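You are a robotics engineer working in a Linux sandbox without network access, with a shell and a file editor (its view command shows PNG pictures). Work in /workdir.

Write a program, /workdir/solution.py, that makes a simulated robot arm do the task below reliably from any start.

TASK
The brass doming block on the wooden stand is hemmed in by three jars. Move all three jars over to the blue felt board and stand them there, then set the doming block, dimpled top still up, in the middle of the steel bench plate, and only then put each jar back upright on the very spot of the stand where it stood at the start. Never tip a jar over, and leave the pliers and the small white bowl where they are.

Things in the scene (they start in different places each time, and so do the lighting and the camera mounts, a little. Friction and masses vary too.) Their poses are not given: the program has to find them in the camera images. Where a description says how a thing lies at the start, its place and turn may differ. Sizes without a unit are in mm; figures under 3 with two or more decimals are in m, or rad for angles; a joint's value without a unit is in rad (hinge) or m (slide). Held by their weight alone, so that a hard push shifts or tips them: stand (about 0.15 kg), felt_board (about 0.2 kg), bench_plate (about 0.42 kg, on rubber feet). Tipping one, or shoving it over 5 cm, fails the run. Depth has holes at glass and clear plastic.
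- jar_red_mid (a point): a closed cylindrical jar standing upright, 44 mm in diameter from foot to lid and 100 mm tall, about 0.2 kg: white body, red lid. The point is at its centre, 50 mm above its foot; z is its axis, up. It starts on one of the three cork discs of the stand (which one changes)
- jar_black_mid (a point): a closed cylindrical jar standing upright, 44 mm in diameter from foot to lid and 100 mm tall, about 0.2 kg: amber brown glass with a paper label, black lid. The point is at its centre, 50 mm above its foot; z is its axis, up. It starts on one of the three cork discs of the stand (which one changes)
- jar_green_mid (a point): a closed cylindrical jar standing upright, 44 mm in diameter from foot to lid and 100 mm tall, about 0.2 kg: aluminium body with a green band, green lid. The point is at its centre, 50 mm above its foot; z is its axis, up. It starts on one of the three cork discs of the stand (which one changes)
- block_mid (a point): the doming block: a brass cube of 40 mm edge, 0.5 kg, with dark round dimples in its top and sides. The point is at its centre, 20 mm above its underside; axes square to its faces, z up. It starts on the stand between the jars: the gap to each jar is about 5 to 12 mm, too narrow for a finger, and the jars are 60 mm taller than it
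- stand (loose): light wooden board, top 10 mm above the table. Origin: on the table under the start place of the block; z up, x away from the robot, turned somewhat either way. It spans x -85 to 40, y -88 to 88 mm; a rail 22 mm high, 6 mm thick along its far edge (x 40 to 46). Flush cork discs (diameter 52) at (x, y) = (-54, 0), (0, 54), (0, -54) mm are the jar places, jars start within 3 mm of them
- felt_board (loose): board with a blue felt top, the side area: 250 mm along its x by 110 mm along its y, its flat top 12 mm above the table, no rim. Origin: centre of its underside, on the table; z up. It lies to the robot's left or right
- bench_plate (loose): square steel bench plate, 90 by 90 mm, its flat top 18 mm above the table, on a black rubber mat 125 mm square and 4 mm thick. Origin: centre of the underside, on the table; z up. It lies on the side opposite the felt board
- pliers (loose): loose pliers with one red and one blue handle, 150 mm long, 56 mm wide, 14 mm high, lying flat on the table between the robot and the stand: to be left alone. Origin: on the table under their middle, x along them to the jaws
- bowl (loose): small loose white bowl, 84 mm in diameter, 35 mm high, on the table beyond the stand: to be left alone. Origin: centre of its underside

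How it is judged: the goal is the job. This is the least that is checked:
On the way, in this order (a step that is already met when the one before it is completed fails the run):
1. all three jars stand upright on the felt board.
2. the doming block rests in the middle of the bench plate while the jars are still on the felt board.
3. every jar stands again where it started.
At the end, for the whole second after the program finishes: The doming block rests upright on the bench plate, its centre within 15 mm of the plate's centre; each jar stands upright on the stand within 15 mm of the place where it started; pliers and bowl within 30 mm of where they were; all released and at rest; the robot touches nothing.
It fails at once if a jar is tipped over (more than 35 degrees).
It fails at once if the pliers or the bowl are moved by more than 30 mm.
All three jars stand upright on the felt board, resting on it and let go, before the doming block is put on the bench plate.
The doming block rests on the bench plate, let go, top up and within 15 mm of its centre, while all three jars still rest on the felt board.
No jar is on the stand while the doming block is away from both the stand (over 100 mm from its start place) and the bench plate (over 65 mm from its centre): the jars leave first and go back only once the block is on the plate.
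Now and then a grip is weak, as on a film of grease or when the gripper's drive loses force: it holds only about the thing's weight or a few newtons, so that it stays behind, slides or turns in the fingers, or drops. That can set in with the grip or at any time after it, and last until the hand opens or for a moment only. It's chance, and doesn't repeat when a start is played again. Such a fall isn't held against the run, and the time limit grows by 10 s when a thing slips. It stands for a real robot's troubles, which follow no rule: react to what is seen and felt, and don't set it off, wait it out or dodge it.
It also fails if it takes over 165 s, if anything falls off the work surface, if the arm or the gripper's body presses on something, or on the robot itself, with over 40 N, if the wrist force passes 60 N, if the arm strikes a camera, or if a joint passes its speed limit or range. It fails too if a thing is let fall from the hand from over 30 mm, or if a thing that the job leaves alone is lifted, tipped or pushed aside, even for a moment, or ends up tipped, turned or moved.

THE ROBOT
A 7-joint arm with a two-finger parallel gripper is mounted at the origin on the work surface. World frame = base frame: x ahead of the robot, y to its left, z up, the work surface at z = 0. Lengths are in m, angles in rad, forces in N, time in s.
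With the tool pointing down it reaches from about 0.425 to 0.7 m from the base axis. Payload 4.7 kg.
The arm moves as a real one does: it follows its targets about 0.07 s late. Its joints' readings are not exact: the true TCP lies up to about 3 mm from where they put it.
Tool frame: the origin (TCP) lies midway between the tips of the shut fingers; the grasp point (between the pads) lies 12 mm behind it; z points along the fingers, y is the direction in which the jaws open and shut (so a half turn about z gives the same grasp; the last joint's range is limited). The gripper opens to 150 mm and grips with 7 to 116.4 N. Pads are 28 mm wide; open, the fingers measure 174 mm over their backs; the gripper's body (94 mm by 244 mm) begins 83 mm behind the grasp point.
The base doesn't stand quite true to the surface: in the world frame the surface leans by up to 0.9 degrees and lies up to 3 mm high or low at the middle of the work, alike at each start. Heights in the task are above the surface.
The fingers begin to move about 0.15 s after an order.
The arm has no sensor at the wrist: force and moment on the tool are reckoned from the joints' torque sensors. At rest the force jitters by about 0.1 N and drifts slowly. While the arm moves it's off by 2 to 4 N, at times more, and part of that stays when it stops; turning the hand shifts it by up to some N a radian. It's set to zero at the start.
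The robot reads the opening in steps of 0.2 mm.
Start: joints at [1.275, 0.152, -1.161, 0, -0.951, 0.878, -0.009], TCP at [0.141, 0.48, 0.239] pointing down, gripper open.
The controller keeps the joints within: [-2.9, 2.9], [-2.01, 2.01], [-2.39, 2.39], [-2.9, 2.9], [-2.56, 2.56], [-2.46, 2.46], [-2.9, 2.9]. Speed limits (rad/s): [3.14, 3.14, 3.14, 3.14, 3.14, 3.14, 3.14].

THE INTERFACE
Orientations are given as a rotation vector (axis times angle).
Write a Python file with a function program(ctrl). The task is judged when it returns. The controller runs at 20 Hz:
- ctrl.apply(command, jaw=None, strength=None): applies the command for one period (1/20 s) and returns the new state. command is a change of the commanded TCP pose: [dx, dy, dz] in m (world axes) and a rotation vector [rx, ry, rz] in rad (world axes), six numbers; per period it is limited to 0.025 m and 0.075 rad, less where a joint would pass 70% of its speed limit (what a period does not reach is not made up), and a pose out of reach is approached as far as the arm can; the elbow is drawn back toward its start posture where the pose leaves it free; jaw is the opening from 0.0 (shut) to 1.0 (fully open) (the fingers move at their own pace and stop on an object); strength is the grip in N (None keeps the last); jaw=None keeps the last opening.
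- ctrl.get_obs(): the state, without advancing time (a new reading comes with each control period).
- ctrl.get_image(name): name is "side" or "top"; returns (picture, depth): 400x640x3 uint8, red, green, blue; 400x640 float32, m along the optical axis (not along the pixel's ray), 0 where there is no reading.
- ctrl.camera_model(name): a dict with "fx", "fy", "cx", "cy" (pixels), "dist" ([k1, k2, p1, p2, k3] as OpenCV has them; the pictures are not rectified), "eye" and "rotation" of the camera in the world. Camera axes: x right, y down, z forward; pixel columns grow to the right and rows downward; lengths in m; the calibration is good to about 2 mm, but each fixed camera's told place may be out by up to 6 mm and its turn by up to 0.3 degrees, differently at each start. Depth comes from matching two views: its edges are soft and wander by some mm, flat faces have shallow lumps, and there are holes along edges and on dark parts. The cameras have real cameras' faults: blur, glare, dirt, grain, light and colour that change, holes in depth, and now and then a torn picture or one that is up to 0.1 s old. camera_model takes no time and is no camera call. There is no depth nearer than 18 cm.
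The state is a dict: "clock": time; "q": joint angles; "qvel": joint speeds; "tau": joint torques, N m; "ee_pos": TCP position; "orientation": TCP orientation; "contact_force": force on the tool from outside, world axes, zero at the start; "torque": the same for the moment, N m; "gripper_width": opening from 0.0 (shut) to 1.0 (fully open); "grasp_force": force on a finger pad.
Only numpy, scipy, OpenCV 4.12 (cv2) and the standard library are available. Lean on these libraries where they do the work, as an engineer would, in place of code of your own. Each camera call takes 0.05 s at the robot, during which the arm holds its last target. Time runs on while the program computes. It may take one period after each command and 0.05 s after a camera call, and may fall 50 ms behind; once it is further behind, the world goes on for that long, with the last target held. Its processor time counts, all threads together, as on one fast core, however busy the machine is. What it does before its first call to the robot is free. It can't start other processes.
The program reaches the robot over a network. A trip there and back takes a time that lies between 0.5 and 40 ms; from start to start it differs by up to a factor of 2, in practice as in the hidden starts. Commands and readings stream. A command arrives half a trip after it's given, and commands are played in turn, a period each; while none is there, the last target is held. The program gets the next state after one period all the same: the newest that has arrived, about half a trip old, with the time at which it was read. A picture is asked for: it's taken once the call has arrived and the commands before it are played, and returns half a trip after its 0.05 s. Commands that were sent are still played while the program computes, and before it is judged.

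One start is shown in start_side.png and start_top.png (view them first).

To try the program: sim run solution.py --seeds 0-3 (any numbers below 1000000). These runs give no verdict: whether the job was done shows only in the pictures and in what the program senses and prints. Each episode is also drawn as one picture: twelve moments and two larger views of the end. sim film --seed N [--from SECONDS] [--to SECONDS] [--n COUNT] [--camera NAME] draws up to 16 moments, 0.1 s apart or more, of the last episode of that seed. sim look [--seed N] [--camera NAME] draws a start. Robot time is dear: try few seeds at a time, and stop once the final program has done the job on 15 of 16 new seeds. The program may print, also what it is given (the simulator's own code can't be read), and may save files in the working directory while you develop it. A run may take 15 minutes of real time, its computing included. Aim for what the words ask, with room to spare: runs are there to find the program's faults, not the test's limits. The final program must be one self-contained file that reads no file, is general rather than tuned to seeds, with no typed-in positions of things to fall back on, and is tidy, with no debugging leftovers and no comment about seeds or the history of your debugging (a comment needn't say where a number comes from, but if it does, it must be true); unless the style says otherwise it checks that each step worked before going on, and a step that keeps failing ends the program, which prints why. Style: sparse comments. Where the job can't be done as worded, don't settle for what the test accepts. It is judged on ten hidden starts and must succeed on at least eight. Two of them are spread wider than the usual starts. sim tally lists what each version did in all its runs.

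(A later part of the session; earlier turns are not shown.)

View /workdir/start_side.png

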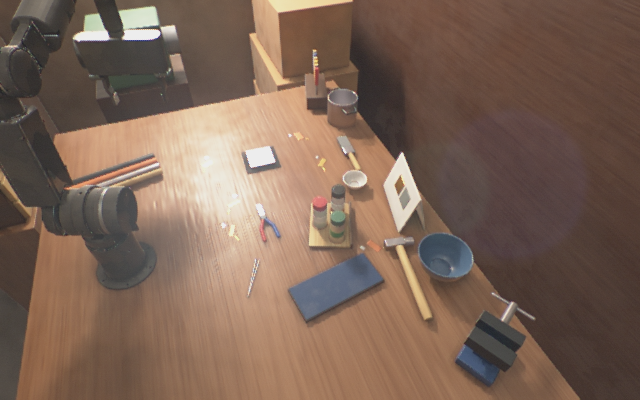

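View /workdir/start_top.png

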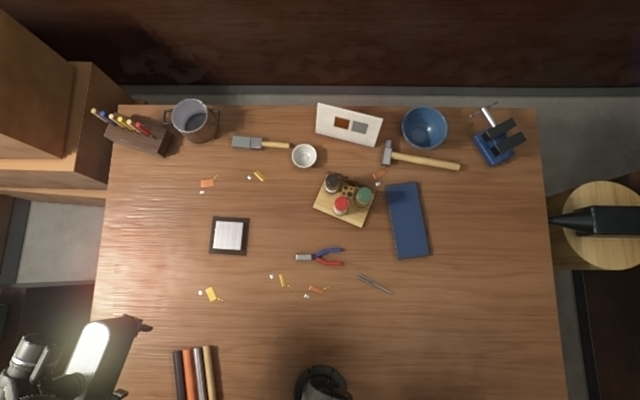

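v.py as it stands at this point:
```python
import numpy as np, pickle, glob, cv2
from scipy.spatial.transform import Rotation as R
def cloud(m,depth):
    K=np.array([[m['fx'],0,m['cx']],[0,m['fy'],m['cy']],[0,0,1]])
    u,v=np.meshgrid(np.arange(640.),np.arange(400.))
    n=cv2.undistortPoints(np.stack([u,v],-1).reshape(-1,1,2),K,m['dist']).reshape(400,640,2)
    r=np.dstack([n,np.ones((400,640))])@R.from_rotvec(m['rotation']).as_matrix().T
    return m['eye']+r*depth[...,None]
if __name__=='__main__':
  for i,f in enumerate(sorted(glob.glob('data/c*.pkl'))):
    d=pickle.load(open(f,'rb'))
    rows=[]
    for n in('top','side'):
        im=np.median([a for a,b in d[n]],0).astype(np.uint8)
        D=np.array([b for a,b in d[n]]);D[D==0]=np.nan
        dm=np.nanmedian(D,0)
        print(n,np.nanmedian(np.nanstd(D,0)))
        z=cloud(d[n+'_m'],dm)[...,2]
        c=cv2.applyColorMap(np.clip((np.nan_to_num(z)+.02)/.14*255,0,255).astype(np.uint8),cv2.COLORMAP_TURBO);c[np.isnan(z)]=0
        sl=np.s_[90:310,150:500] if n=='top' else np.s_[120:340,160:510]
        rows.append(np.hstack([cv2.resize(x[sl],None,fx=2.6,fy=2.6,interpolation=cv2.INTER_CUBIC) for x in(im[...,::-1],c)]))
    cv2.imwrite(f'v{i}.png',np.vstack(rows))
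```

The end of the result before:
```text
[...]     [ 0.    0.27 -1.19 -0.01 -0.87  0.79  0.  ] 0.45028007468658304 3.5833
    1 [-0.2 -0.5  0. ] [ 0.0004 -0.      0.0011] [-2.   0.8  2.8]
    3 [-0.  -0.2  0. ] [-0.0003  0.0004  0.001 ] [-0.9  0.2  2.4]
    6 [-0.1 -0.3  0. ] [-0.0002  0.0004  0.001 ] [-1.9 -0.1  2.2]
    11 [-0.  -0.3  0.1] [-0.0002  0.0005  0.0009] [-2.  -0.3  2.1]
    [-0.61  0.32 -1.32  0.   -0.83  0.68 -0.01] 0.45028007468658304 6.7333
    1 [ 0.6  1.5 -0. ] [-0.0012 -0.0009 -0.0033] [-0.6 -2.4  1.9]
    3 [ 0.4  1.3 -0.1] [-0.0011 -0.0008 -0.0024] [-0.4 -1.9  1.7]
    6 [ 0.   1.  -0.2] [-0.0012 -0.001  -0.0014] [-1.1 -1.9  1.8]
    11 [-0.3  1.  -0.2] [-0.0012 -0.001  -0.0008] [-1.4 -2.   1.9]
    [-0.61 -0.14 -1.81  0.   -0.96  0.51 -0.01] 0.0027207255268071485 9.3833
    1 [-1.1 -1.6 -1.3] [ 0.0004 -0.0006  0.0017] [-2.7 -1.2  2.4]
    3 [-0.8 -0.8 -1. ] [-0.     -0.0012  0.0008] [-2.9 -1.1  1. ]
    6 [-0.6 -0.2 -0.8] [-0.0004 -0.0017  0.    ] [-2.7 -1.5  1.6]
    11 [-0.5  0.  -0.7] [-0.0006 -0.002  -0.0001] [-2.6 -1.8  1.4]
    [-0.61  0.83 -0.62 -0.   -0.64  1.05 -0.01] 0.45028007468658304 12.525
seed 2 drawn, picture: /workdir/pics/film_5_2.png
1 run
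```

```bash
cd /workdir; cat > a2.py <<'E'
from v import *
import matplotlib
E
python3 -c "import matplotlib" ; cat > a2.py <<'E'
from v import *
np.set_printoptions(precision=2,suppress=True,linewidth=200)
d=pickle.load(open('data/h.pkl','rb'))
rows=[]
for o,s in d['sh']:
    r=[]
    for n in('top','side'):
        im=s[n][0][0];D=np.array([b for a,b in s[n]]);D[D==0]=np.nan
        z=cloud(d[n+'_m'],np.nanmedian(D,0))[...,2]
        c=cv2.applyColorMap(np.clip((np.nan_to_num(z)+.02)/.4*255,0,255).astype(np.uint8),cv2.COLORMAP_TURBO);c[np.isnan(z)]=0
        r+=[im[:,140:560,::-1],c[:,140:560]]
    rows.append(np.hstack(r))
cv2.imwrite('v0.png',np.vstack(rows))
cv2.imwrite('v1.png',cv2.resize(rows[0][40:280,860:1620],None,fx=2.5,fy=2.5,interpolation=cv2.INTER_CUBIC))
p=np.array([.141,.48,.239])
for i,(c,o) in enumerate(d['log']):
    p=p+c[:3]
    if i%3==0:print(o['clock'].__round__(2),(o['ee_pos']-p)*1000,o['contact_force'],o['torque'],round(o['gripper_width'],3),o['grasp_force'])
E
python3 -W ignore a2.py
```

View /workdir/v0.png

View /workdir/v1.png

View /workdir/pics/film_5_2.png

```text
0.03 [-1.2  -4.3  -8.52] [ 0.03 -0.51  2.37] [ 0.07 -0.1   0.06] 1.0 0.0
0.18 [-1.18 -4.36 -8.59] [ 0.35 -1.19  2.19] [ 0.1  -0.07  0.11] 1.0 0.0
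0.33 [-1.14 -4.29 -8.66] [ 0.34 -1.18  1.5 ] [ 0.09 -0.13  0.09] 1.0 0.0
0.48 [-1.13 -4.13 -8.68] [1.03 0.3  2.37] [ 0.09 -0.02  0.01] 1.0 0.0
0.63 [-2.34 -3.83 -8.59] [2.12 0.96 2.42] [ 0.05  0.05 -0.07] 1.0 0.0
0.78 [-9.59 -2.31 -7.73] [-0.02 -0.51  2.56] [0.07 0.01 0.07] 0.898 0.0
0.93 [-19.68   1.98  -4.55] [-3.49 -1.07  1.32] [0.1  0.02 0.2 ] 0.684 0.0
1.08 [-25.11   5.51   0.41] [-2.64 -0.52  3.59] [0.2  0.   0.19] 0.482 0.0
1.23 [-32.89  10.36   4.26] [-3.49  2.14  3.9 ] [0.1  0.07 0.03] 0.452 0.0
1.38 [-38.15  18.54   6.53] [-1.23  2.4   1.88] [ 0.07 -0.01 -0.01] 0.45 0.0
1.53 [-39.87  27.85   8.64] [-1.51  1.    2.75] [ 0.17 -0.01  0.11] 0.45 0.0
1.68 [-37.38  36.79  10.59] [-2.01  1.29  2.37] [ 0.1  -0.12  0.15] 0.45 0.0
1.83 [-32.29  42.92  10.79] [-0.59  0.13  1.14] [ 0.03 -0.15  0.15] 0.45 0.0
1.98 [-25.38  46.2   10.64] [0.03 0.66 2.34] [ 0.07 -0.09  0.07] 0.45 0.0
2.13 [-16.64  43.03  10.1 ] [-1.3   0.46  2.4 ] [ 0.08 -0.14  0.2 ] 0.45 0.0
2.28 [-7.76 29.97  9.26] [-0.45 -2.19  2.15] [-0.2  -0.18  0.16] 0.45 0.0
2.43 [-3.86 24.2   8.33] [-1.98 -2.4   0.26] [-0.38 -0.16  0.23] 0.45 0.0
2.58 [-1.07 14.29  7.37] [-2.13 -0.56  2.13] [-0.05 -0.11  0.2 ] 0.45 0.0
2.73 [0.37 5.02 6.24] [ 0.32 -1.15  3.03] [-0.09  0.01  0.  ] 0.45 0.0
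2.88 [0.02 0.23 2.75] [-2.45 -0.18  1.48] [-0.1  -0.07  0.2 ] 0.45 0.0
3.03 [-0.2  -0.68  0.86] [-1.66 -0.51  1.79] [ 0.08 -0.03  0.12] 0.45 0.0
3.18 [-0.35 -0.65  0.16] [-1.26 -0.84  2.83] [ 0.16 -0.03  0.11] 0.45 0.0
3.33 [-0.43 -0.71 -0.14] [-0.96 -1.33  3.16] [ 0.2  -0.02  0.07] 0.45 0.0
3.48 [-0.44 -0.73 -0.27] [-0.53 -1.59  3.37] [ 0.19 -0.01  0.04] 0.45 0.0
4.18 [-0.47  0.75 -0.35] [-1.25 -2.56  4.89] [ 0.36 -0.04  0.1 ] 0.45 0.0
4.33 [-0.46  3.55  0.35] [-0.59 -2.45  4.76] [0.3  0.   0.04] 0.45 0.0
4.48 [-0.47 13.33  1.73] [-0.1  -0.48  4.8 ] [ 0.28  0.02 -0.  ] 0.45 0.0
4.63 [ 0.34 22.75  3.21] [-1.36  0.4   3.42] [ 0.11 -0.06  0.12] 0.45 0.0
4.78 [ 1.92 26.14  4.82] [-1.13  0.56  2.48] [ 0.08 -0.05  0.12] 0.45 0.0
4.93 [ 4.42 30.24  6.16] [-2.91  1.29  2.82] [ 0.13 -0.16  0.26] 0.45 0.0
5.08 [ 7.44 32.35  6.87] [-0.63  1.    1.99] [ 0.04 -0.05  0.08] 0.45 0.0
5.23 [10.28 32.15  6.99] [-2.5   0.47  3.07] [ 0.08 -0.16  0.21] 0.45 0.0
5.38 [11.6  28.33  6.36] [-2.25  0.03  1.06] [-0.02 -0.08  0.18] 0.45 0.0
5.53 [ 9.67 19.15  5.21] [-2.08  0.28  2.47] [ 0.04 -0.12  0.14] 0.45 0.0
5.68 [ 5.85 10.65  3.66] [-3.03 -1.67  2.94] [-0.02 -0.08  0.12] 0.45 0.0
5.83 [2.74 5.33 1.85] [-3.16 -1.04  3.23] [ 0.01 -0.07  0.13] 0.45 0.0
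5.98 [0.33 1.71 0.5 ] [-2.81 -0.21  2.6 ] [ 0.   -0.08  0.15] 0.45 0.0
6.13 [-0.8   0.01 -0.23] [-2.21  1.21  2.72] [-0.01 -0.09  0.17] 0.45 0.0
6.28 [-0.53  0.26 -0.28] [-1.62  0.45  2.38] [ 0.03 -0.07  0.12] 0.45 0.0
6.43 [-0.45  0.39 -0.29] [-1.5   0.11  2.41] [ 0.07 -0.07  0.09] 0.45 0.0
6.58 [-0.46  0.4  -0.29] [-1.94 -0.16  2.26] [ 0.09 -0.08  0.09] 0.45 0.0
6.73 [-0.47  0.35 -0.27] [-1.95 -0.27  2.09] [ 0.05 -0.07  0.08] 0.45 0.0
7.43 [ 0.67 -0.42 -0.37] [-2.22 -0.04  3.42] [ 0.1  -0.14  0.12] 0.45 0.0
7.58 [ 4.7  -3.07 -3.52] [-2.14 -1.71  2.45] [ 0.13 -0.22  0.1 ] 0.348 0.0
7.73 [11.22 -7.12 -1.73] [-0.99 -1.52  2.4 ] [ 0.02 -0.11  0.04] 0.135 0.0
7.88 [ 15.9  -10.15  -0.72] [-1.73 -2.72  1.92] [ 0.09 -0.14  0.01] 0.008 0.0
8.03 [ 18.42 -11.64  -0.08] [-1.15 -0.69  1.37] [ 0.   -0.02  0.04] 0.003 0.0
8.18 [ 18.12 -11.15   0.25] [-2.25 -1.15  2.43] [ 0.11 -0.09  0.06] 0.003 0.0
8.33 [15.1  -8.83  0.39] [-1.21 -1.72  2.23] [ 0.18  0.   -0.05] 0.003 0.0
8.48 [ 8.77 -4.25  0.25] [-1.44 -1.97  3.11] [ 0.23 -0.04 -0.06] 0.003 0.0
8.63 [ 2.7   0.05 -0.09] [-2.24 -2.71  2.72] [ 0.24 -0.03 -0.06] 0.003 0.0
8.78 [ 0.17  1.84 -0.25] [-1.58 -2.24  1.18] [ 0.14  0.05 -0.07] 0.003 0.0
8.93 [-0.01  1.71 -0.33] [-0.43 -2.36  1.59] [ 0.09  0.02 -0.11] 0.003 0.0
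9.08 [-0.36  1.45 -0.43] [-0.87 -1.61  1.74] [ 0.09 -0.01 -0.05] 0.003 0.0
9.23 [-0.61  1.31 -0.46] [-1.16 -2.16  1.69] [ 0.11 -0.01 -0.06] 0.003 0.0
9.38 [-0.79  1.31 -0.52] [-1.36 -1.95  1.85] [ 0.09 -0.04 -0.03] 0.003 0.0
10.07 [-1.61  1.21 -0.43] [-3.01 -1.38  2.21] [ 0.09 -0.08  0.07] 0.003 0.0
10.22 [-7.4   5.22 -1.51] [-2.73 -1.55  3.12] [ 0.12 -0.13  0.06] 0.105 0.0
10.38 [-14.12   9.68  -2.86] [-5.33 -0.27  2.07] [ 0.11 -0.14  0.23] 0.318 0.0
10.53 [-19.37  12.97  -2.66] [-5.59  0.51  2.82] [ 0.16 -0.16  0.26] 0.442 0.0
10.68 [-24.85  16.34  -3.15] [-4.42  2.69  3.16] [ 0.07 -0.13  0.31] 0.45 0.0
10.82 [-28.57  18.39  -3.54] [-6.38 -0.67  1.72] [ 0.09 -0.16  0.28] 0.45 0.0
10.97 [-29.98  18.8   -3.83] [-4.98 -0.02  3.37] [ 0.14 -0.24  0.27] 0.45 0.0
11.12 [-28.93  17.5   -4.1 ] [-4.85  0.79  3.22] [ 0.06 -0.26  0.31] 0.45 0.0
11.28 [-23.36  13.14  -4.3 ] [-3.94  1.59  4.7 ] [ 0.11 -0.28  0.3 ] 0.45 0.0
11.43 [-18.07   9.05  -4.36] [-4.43 -0.04  2.29] [ 0.01 -0.27  0.3 ] 0.45 0.0
11.57 [-12.11   4.68  -4.4 ] [-3.79  1.05  0.87] [-0.15 -0.23  0.34] 0.45 0.0
11.72 [-6.37  0.52 -4.31] [-2.7  -0.63  2.95] [ 0.03 -0.23  0.2 ] 0.45 0.0
11.88 [-2.66 -1.98 -3.85] [-3.41 -0.32  2.75] [ 0.05 -0.21  0.2 ] 0.45 0.0
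12.03 [-1.04 -1.09 -1.67] [-2.68 -1.18  2.38] [ 0.1  -0.12  0.07] 0.45 0.0
12.18 [-0.76  0.08 -1.43] [-2.93 -0.97  1.11] [ 0.05 -0.05  0.1 ] 0.45 0.0
12.32 [-0.53  0.49 -1.29] [-2.66 -1.67  1.36] [ 0.07 -0.04  0.05] 0.45 0.0
12.47 [-0.39  0.5  -1.11] [-2.68 -1.72  1.52] [ 0.09 -0.06  0.04] 0.45 0.0
Traceback (most recent call last):
  File "<string>", line 1, in <module>
    import matplotlib
ModuleNotFoundError: No module named 'matplotlib'
```

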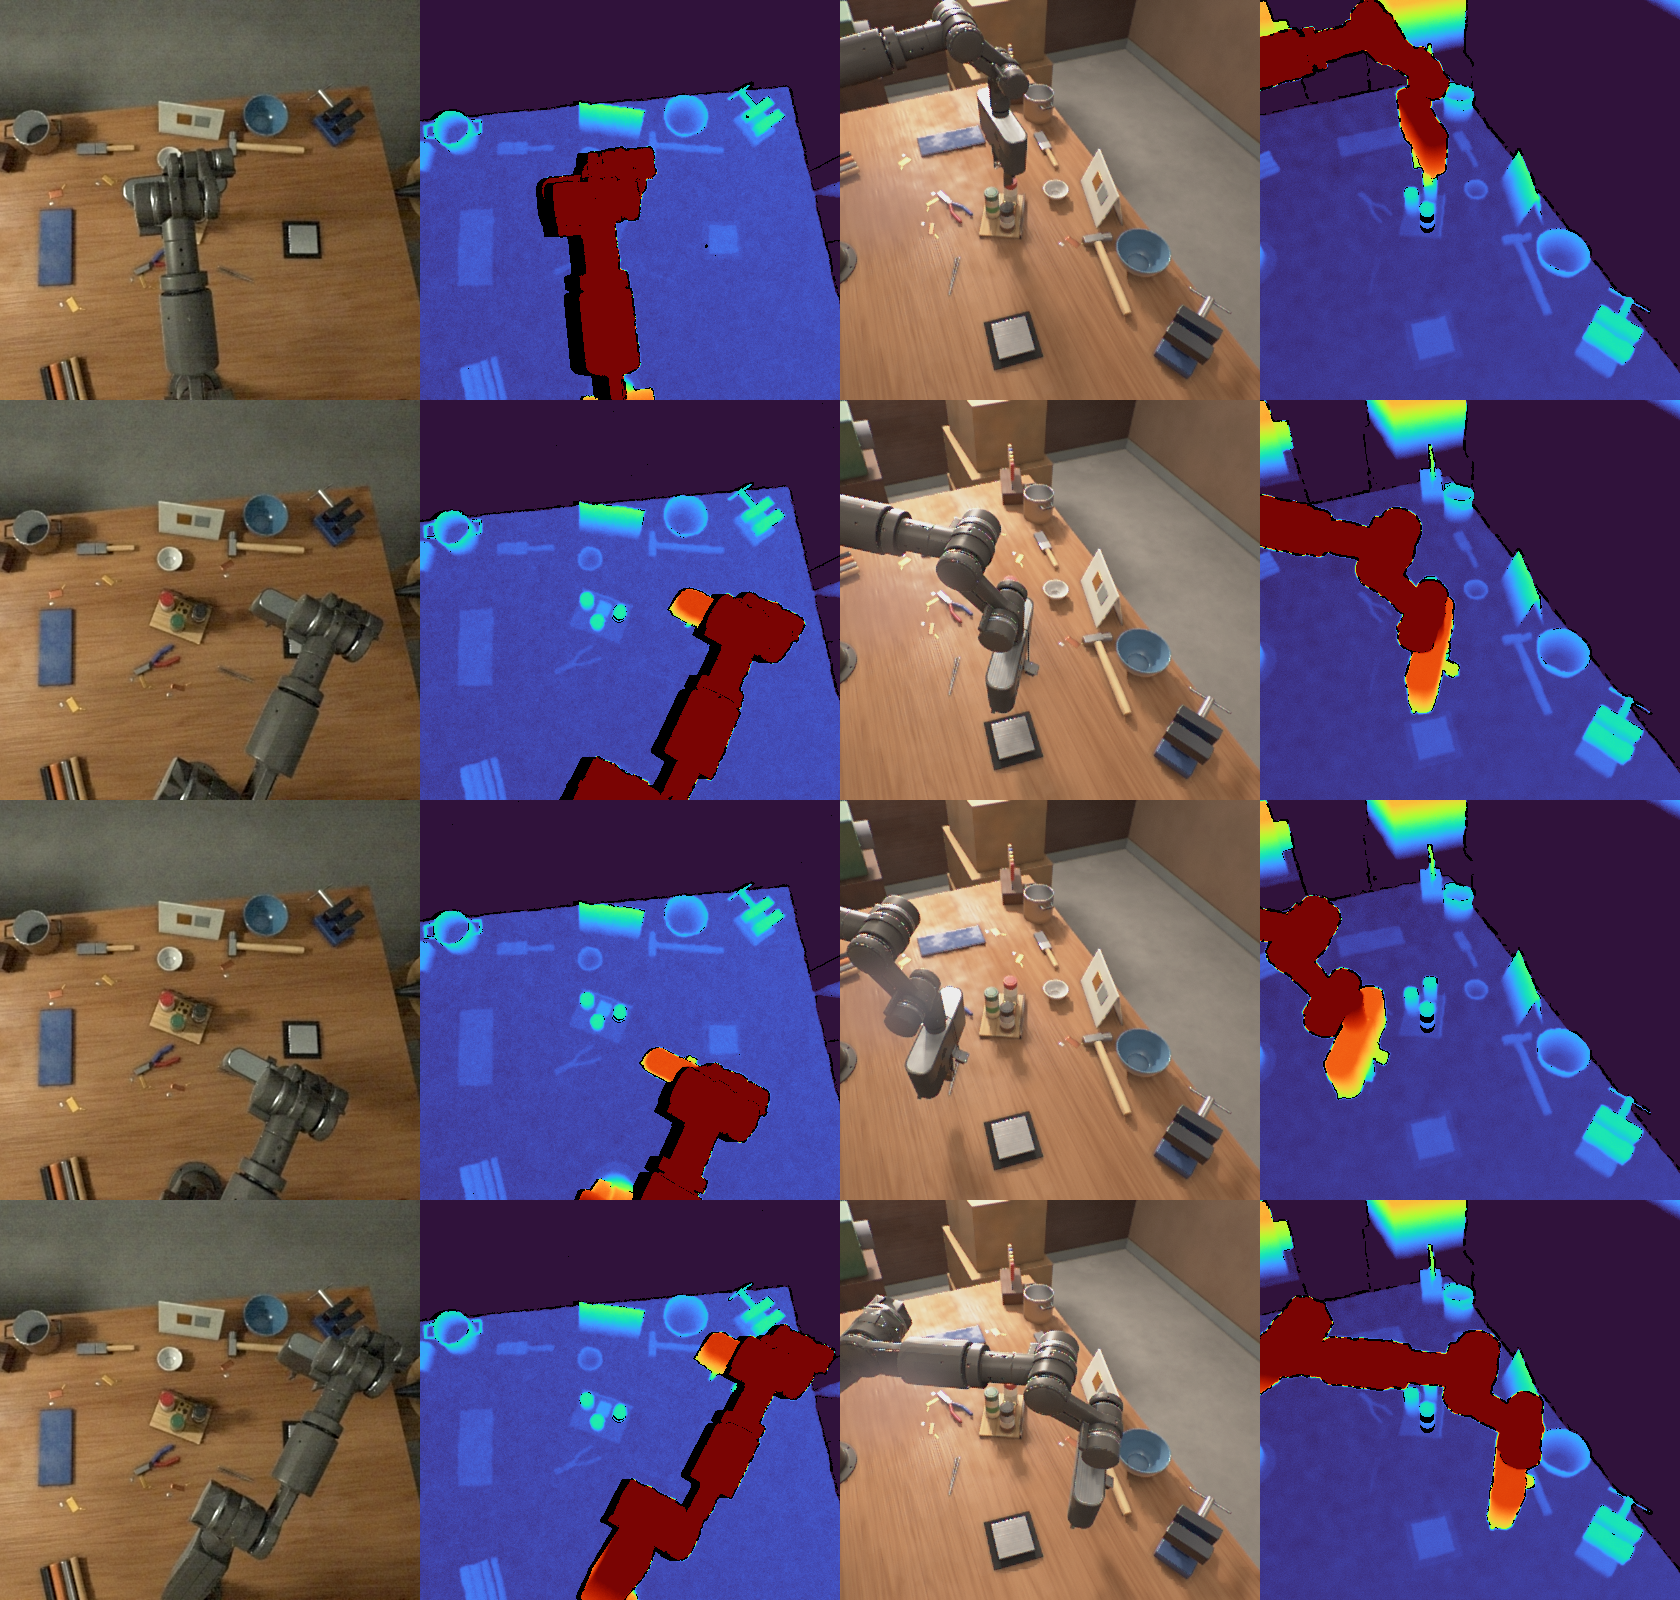

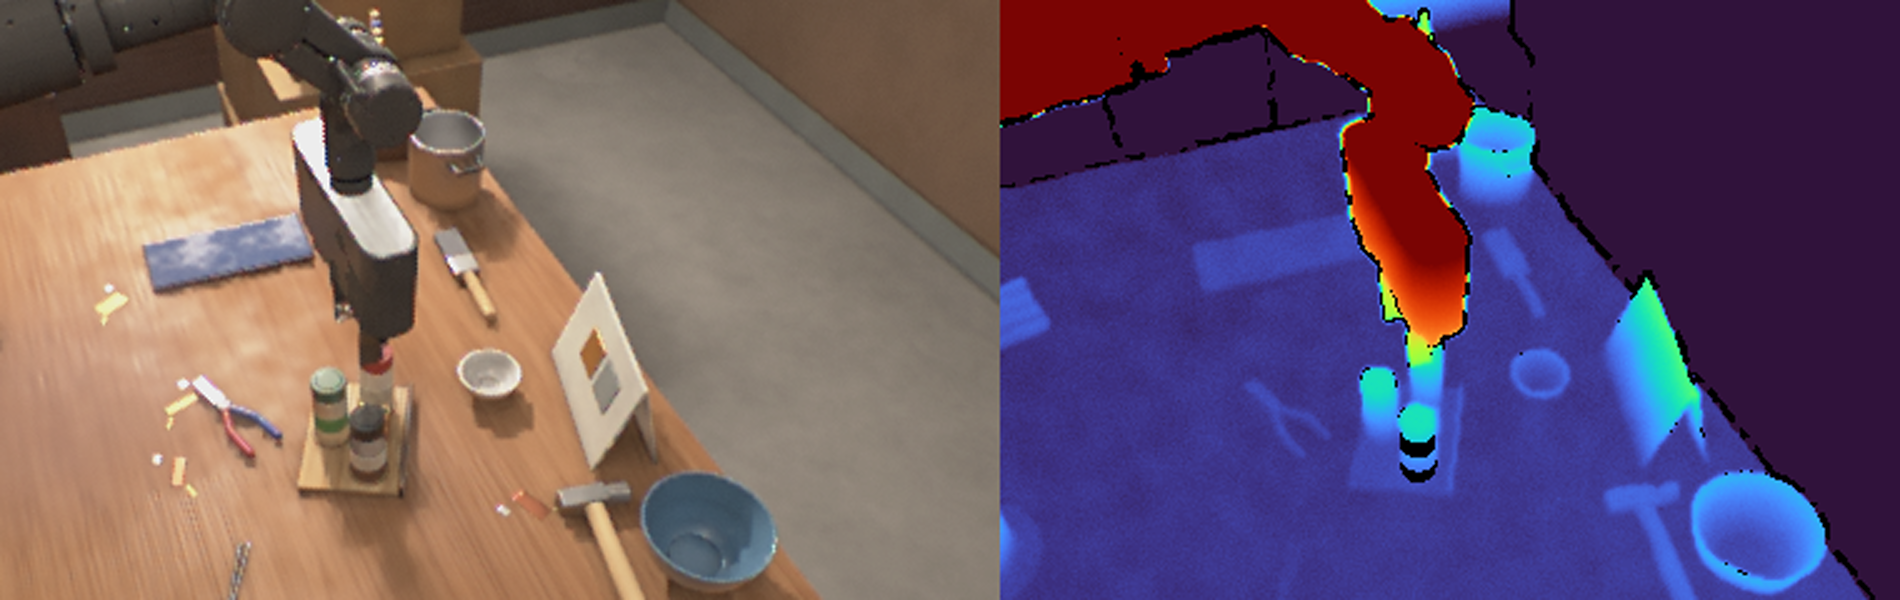

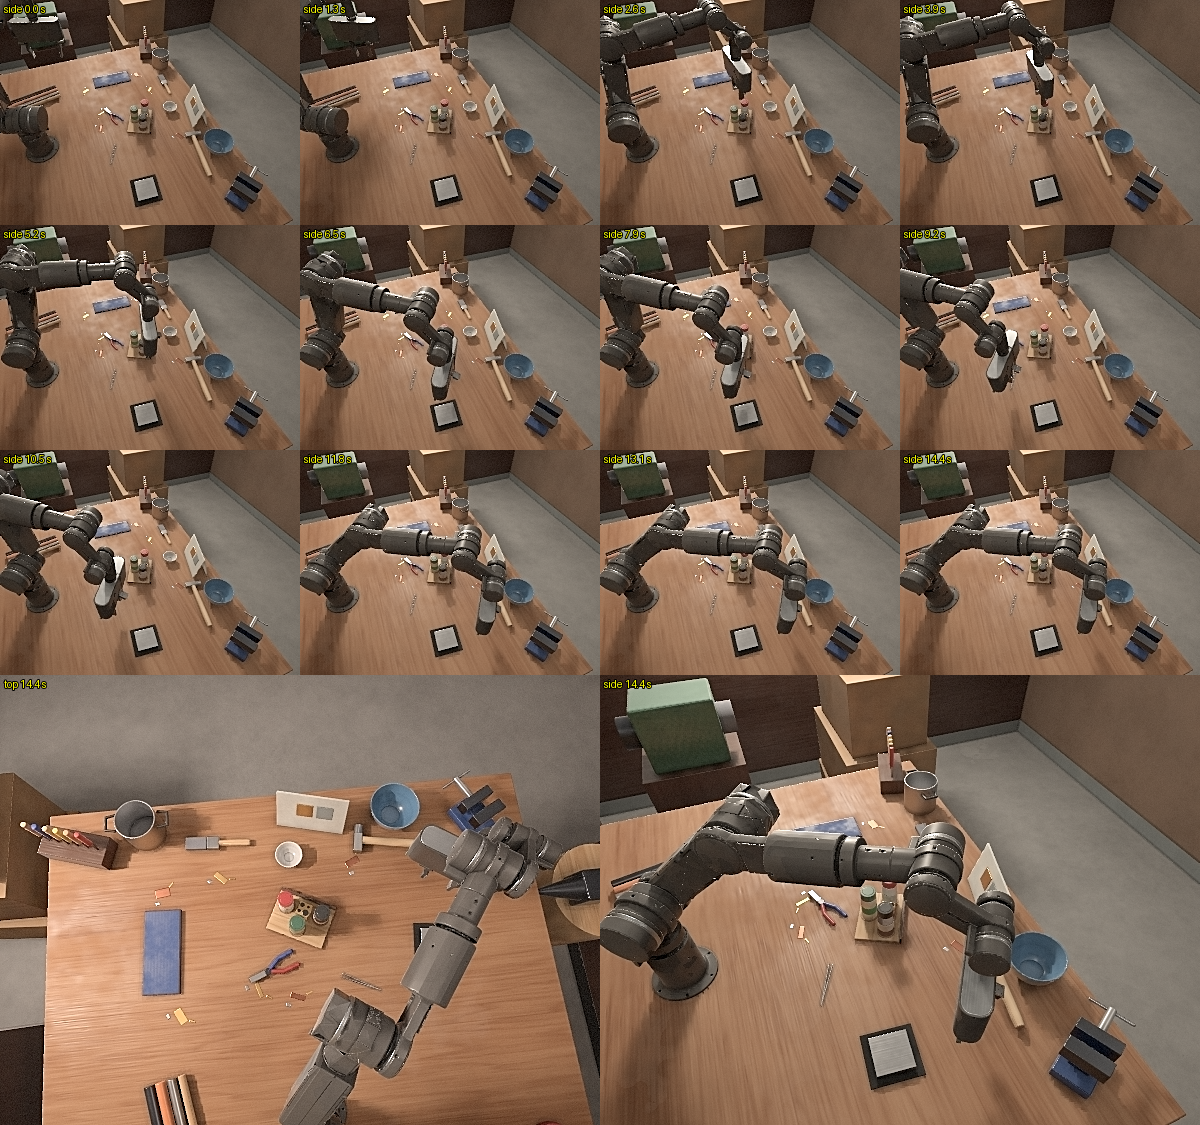

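```bash
cd /workdir; cat > cap3.py <<'E'
import numpy as np, pickle, os
from scipy.spatial.transform import Rotation as R
def program(ctrl):
    d={}
    for n in ('top','side'): d[n+'_m']=ctrl.camera_model(n); d[n]=[ctrl.get_image(n) for _ in range(5)]
    o=ctrl.get_obs();st=[o['ee_pos'].copy(),R.from_rotvec(o['orientation'])]
    def go(r,a,z,yaw,T,jaw):
        p=st[0];r0=np.hypot(*p[:2]);a0=np.arctan2(p[1],p[0])
        s=np.linspace(0,1,int(T*20)+1);s=s**3*(10-15*s+6*s*s)
        P=np.c_[(r0+(r-r0)*s)*np.cos(a0+(a-a0)*s),(r0+(r-r0)*s)*np.sin(a0+(a-a0)*s),p[2]+(z-p[2])*s]
        Rt=R.from_euler('z',yaw)*R.from_rotvec([0,np.pi,0])
        w=(Rt*st[1].inv()).as_rotvec()
        for dp,ds in zip(np.diff(P,axis=0),np.diff(s)): ctrl.apply(np.r_[dp,w*ds],jaw=jaw)
        for k in range(8): o=ctrl.apply(np.zeros(6))
        st[:]=o['ee_pos'].copy(),R.from_rotvec(o['orientation'])
        print(o['q'].round(2),np.round((o['ee_pos']-P[-1])*1000,1))
    sh=[]
    for g in [(.55,0,.15,1.25,2.5,.45),(.55,0,.15,1.9,1,.45),(.55,0,.15,.6,1.6,.45),(.55,0,.15,-1.25+0,2.4,.45),(.55,0,.15,-1.9,1,.45)]:
        go(*g); sh.append((ctrl.get_obs(),{n:[ctrl.get_image(n) for _ in range(4)] for n in('side',)}))
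    go(.5,-1.2,.17,-1.2,2.5,.45); d['park']=ctrl.get_image('top')
    go(.33,-1.2,.10,-1.2,1.5,.45)
    d['sh']=sh
    pickle.dump(d,open('data/g%d.pkl'%os.getpid(),'wb'))
E
sim run cap3.py --seeds 4-5
cat > a3.py <<'E'
from v import *
rows=[]
for f in sorted(glob.glob('data/g*.pkl')):
  d=pickle.load(open(f,'rb'))
  r=[];r2=[]
  for o,s in d['sh']:
    D=np.array([b for a,b in s['side']]);D[D==0]=np.nan
    P=cloud(d['side_m'],np.nanmedian(D,0)).reshape(-1,3)
    p=(P-o['ee_pos'])@R.from_rotvec(o['orientation']).as_matrix()*1000
    p=p[(abs(p[:,0])<90)&(abs(p[:,1])<150)&(p[:,2]<20)&(p[:,2]>-260)]
    im=np.full((600,380,3),255,np.uint8)
    for k in range(-150,151,50): cv2.line(im,(190+k,0),(190+k,600),(220,220,220))
    for k in range(0,600,50): cv2.line(im,(0,k),(380,k),(220,220,220))
    for x,y,z in p:
        im[int(z+250)%600,int(y+190)]=0
        if -215<z<-80: im[int(x+350),int(y+190)]=(255,0,0)
        if abs(y)>55: im[int(z*.7+600)%600,int(x+190)]=(0,0,255)
    r.append(im)
    k=(p[:,2]<-110)&(p[:,2]>-180)&(abs(p[:,1])<85)&(abs(p[:,0])<55)
    k2=(p[:,2]<-190)&(abs(p[:,1])>60)&(abs(p[:,1])<100)&(abs(p[:,0])<20)
    print(np.percentile(p[k,0],[25,50,75]).round(1),np.median(p[k2,2]).round(1))
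  rows.append(np.hstack(r))
cv2.imwrite('v0.png',np.vstack(rows))
cv2.imwrite('v1.png',np.vstack([np.hstack([cv2.resize(s['side'][0][0][60:260,230:400,::-1],None,fx=2.2,fy=2.2,interpolation=cv2.INTER_CUBIC) for o,s in d['sh']]),np.pad(d['park'][0][...,::-1],((0,0),(0,1870-640),(0,0)))]))
E
python3 -W ignore a3.py
```

View /workdir/v0.png

View /workdir/v1.png

```text
seed 4: ran (19.12 s, 0.05 s of it while the program computed)
  peaks (forces smoothed over 0.04 s; joint_speed as a share of its limit): {'wrist_N': 5.13, 'joint_speed': 0.48}
  printed:
    [-0.01  0.28 -1.2   0.01 -0.87  0.78 -1.26] [0.6 3.8 8.7]
    [-0.01  0.29 -1.21  0.   -0.86  0.78 -1.91] [-0.   1.6 -0.2]
    [-0.01  0.29 -1.21 -0.   -0.86  0.78 -0.61] [-0.1 -0.1 -0.6]
    [-0.01  0.29 -1.21 -0.   -0.86  0.78  1.24] [-0.4 -0.5 -0.6]
    [-0.01  0.29 -1.21 -0.   -0.86  0.78  1.89] [ 0.5 -0.3  1.3]
    [-1.21  0.15 -1.32 -0.   -0.92  0.75 -0.01] [-0.8 -0.   0.3]
    [-1.21 -0.3  -1.88  0.   -1.03  0.52 -0.01] [ 0.4  1.2 -0.3]
seed 5: ran (18.99 s)
  peaks (forces smoothed over 0.04 s; joint_speed as a share of its limit): {'wrist_N': 5.13, 'joint_speed': 0.48}
  printed:
    [-0.01  0.28 -1.2   0.02 -0.87  0.78 -1.26] [0.6 3.9 8.9]
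    [-0.01  0.29 -1.21  0.   -0.86  0.78 -1.91] [ 0.   1.6 -0.1]
    [-0.01  0.29 -1.21 -0.   -0.86  0.78 -0.61] [-0.1 -0.1 -0.5]
    [-0.01  0.29 -1.21 -0.   -0.86  0.78  1.24] [-0.4 -0.5 -0.6]
    [-0.01  0.29 -1.21 -0.   -0.86  0.78  1.89] [ 0.3 -0.4  0.5]
    [-1.21  0.15 -1.32  0.   -0.92  0.75 -0.01] [-0.1  0.1  0.9]
    [-1.21 -0.3  -1.88  0.   -1.03  0.52 -0.01] [ 0.3  1.3 -0.3]
seed 4 drawn, picture: /workdir/pics/film_7_4.png
seed 5 drawn, picture: /workdir/pics/film_7_5.png
2 run
[30.4 31.3 32.1] -218.1
[28.9 30.  30.9] -219.1
[31.2 32.4 33.6] -218.6
[-31.9 -30.5 -29.2] -218.9
[-32.7 -31.5 -30.3] -218.5
[27.9 28.8 29.7] -223.6
[26.  27.1 28.1] -223.3
[30.7 31.3 32. ] -223.2
[-28.7 -27.6 -26.7] -223.5
[-30.7 -29.6 -28.5] -223.9
```

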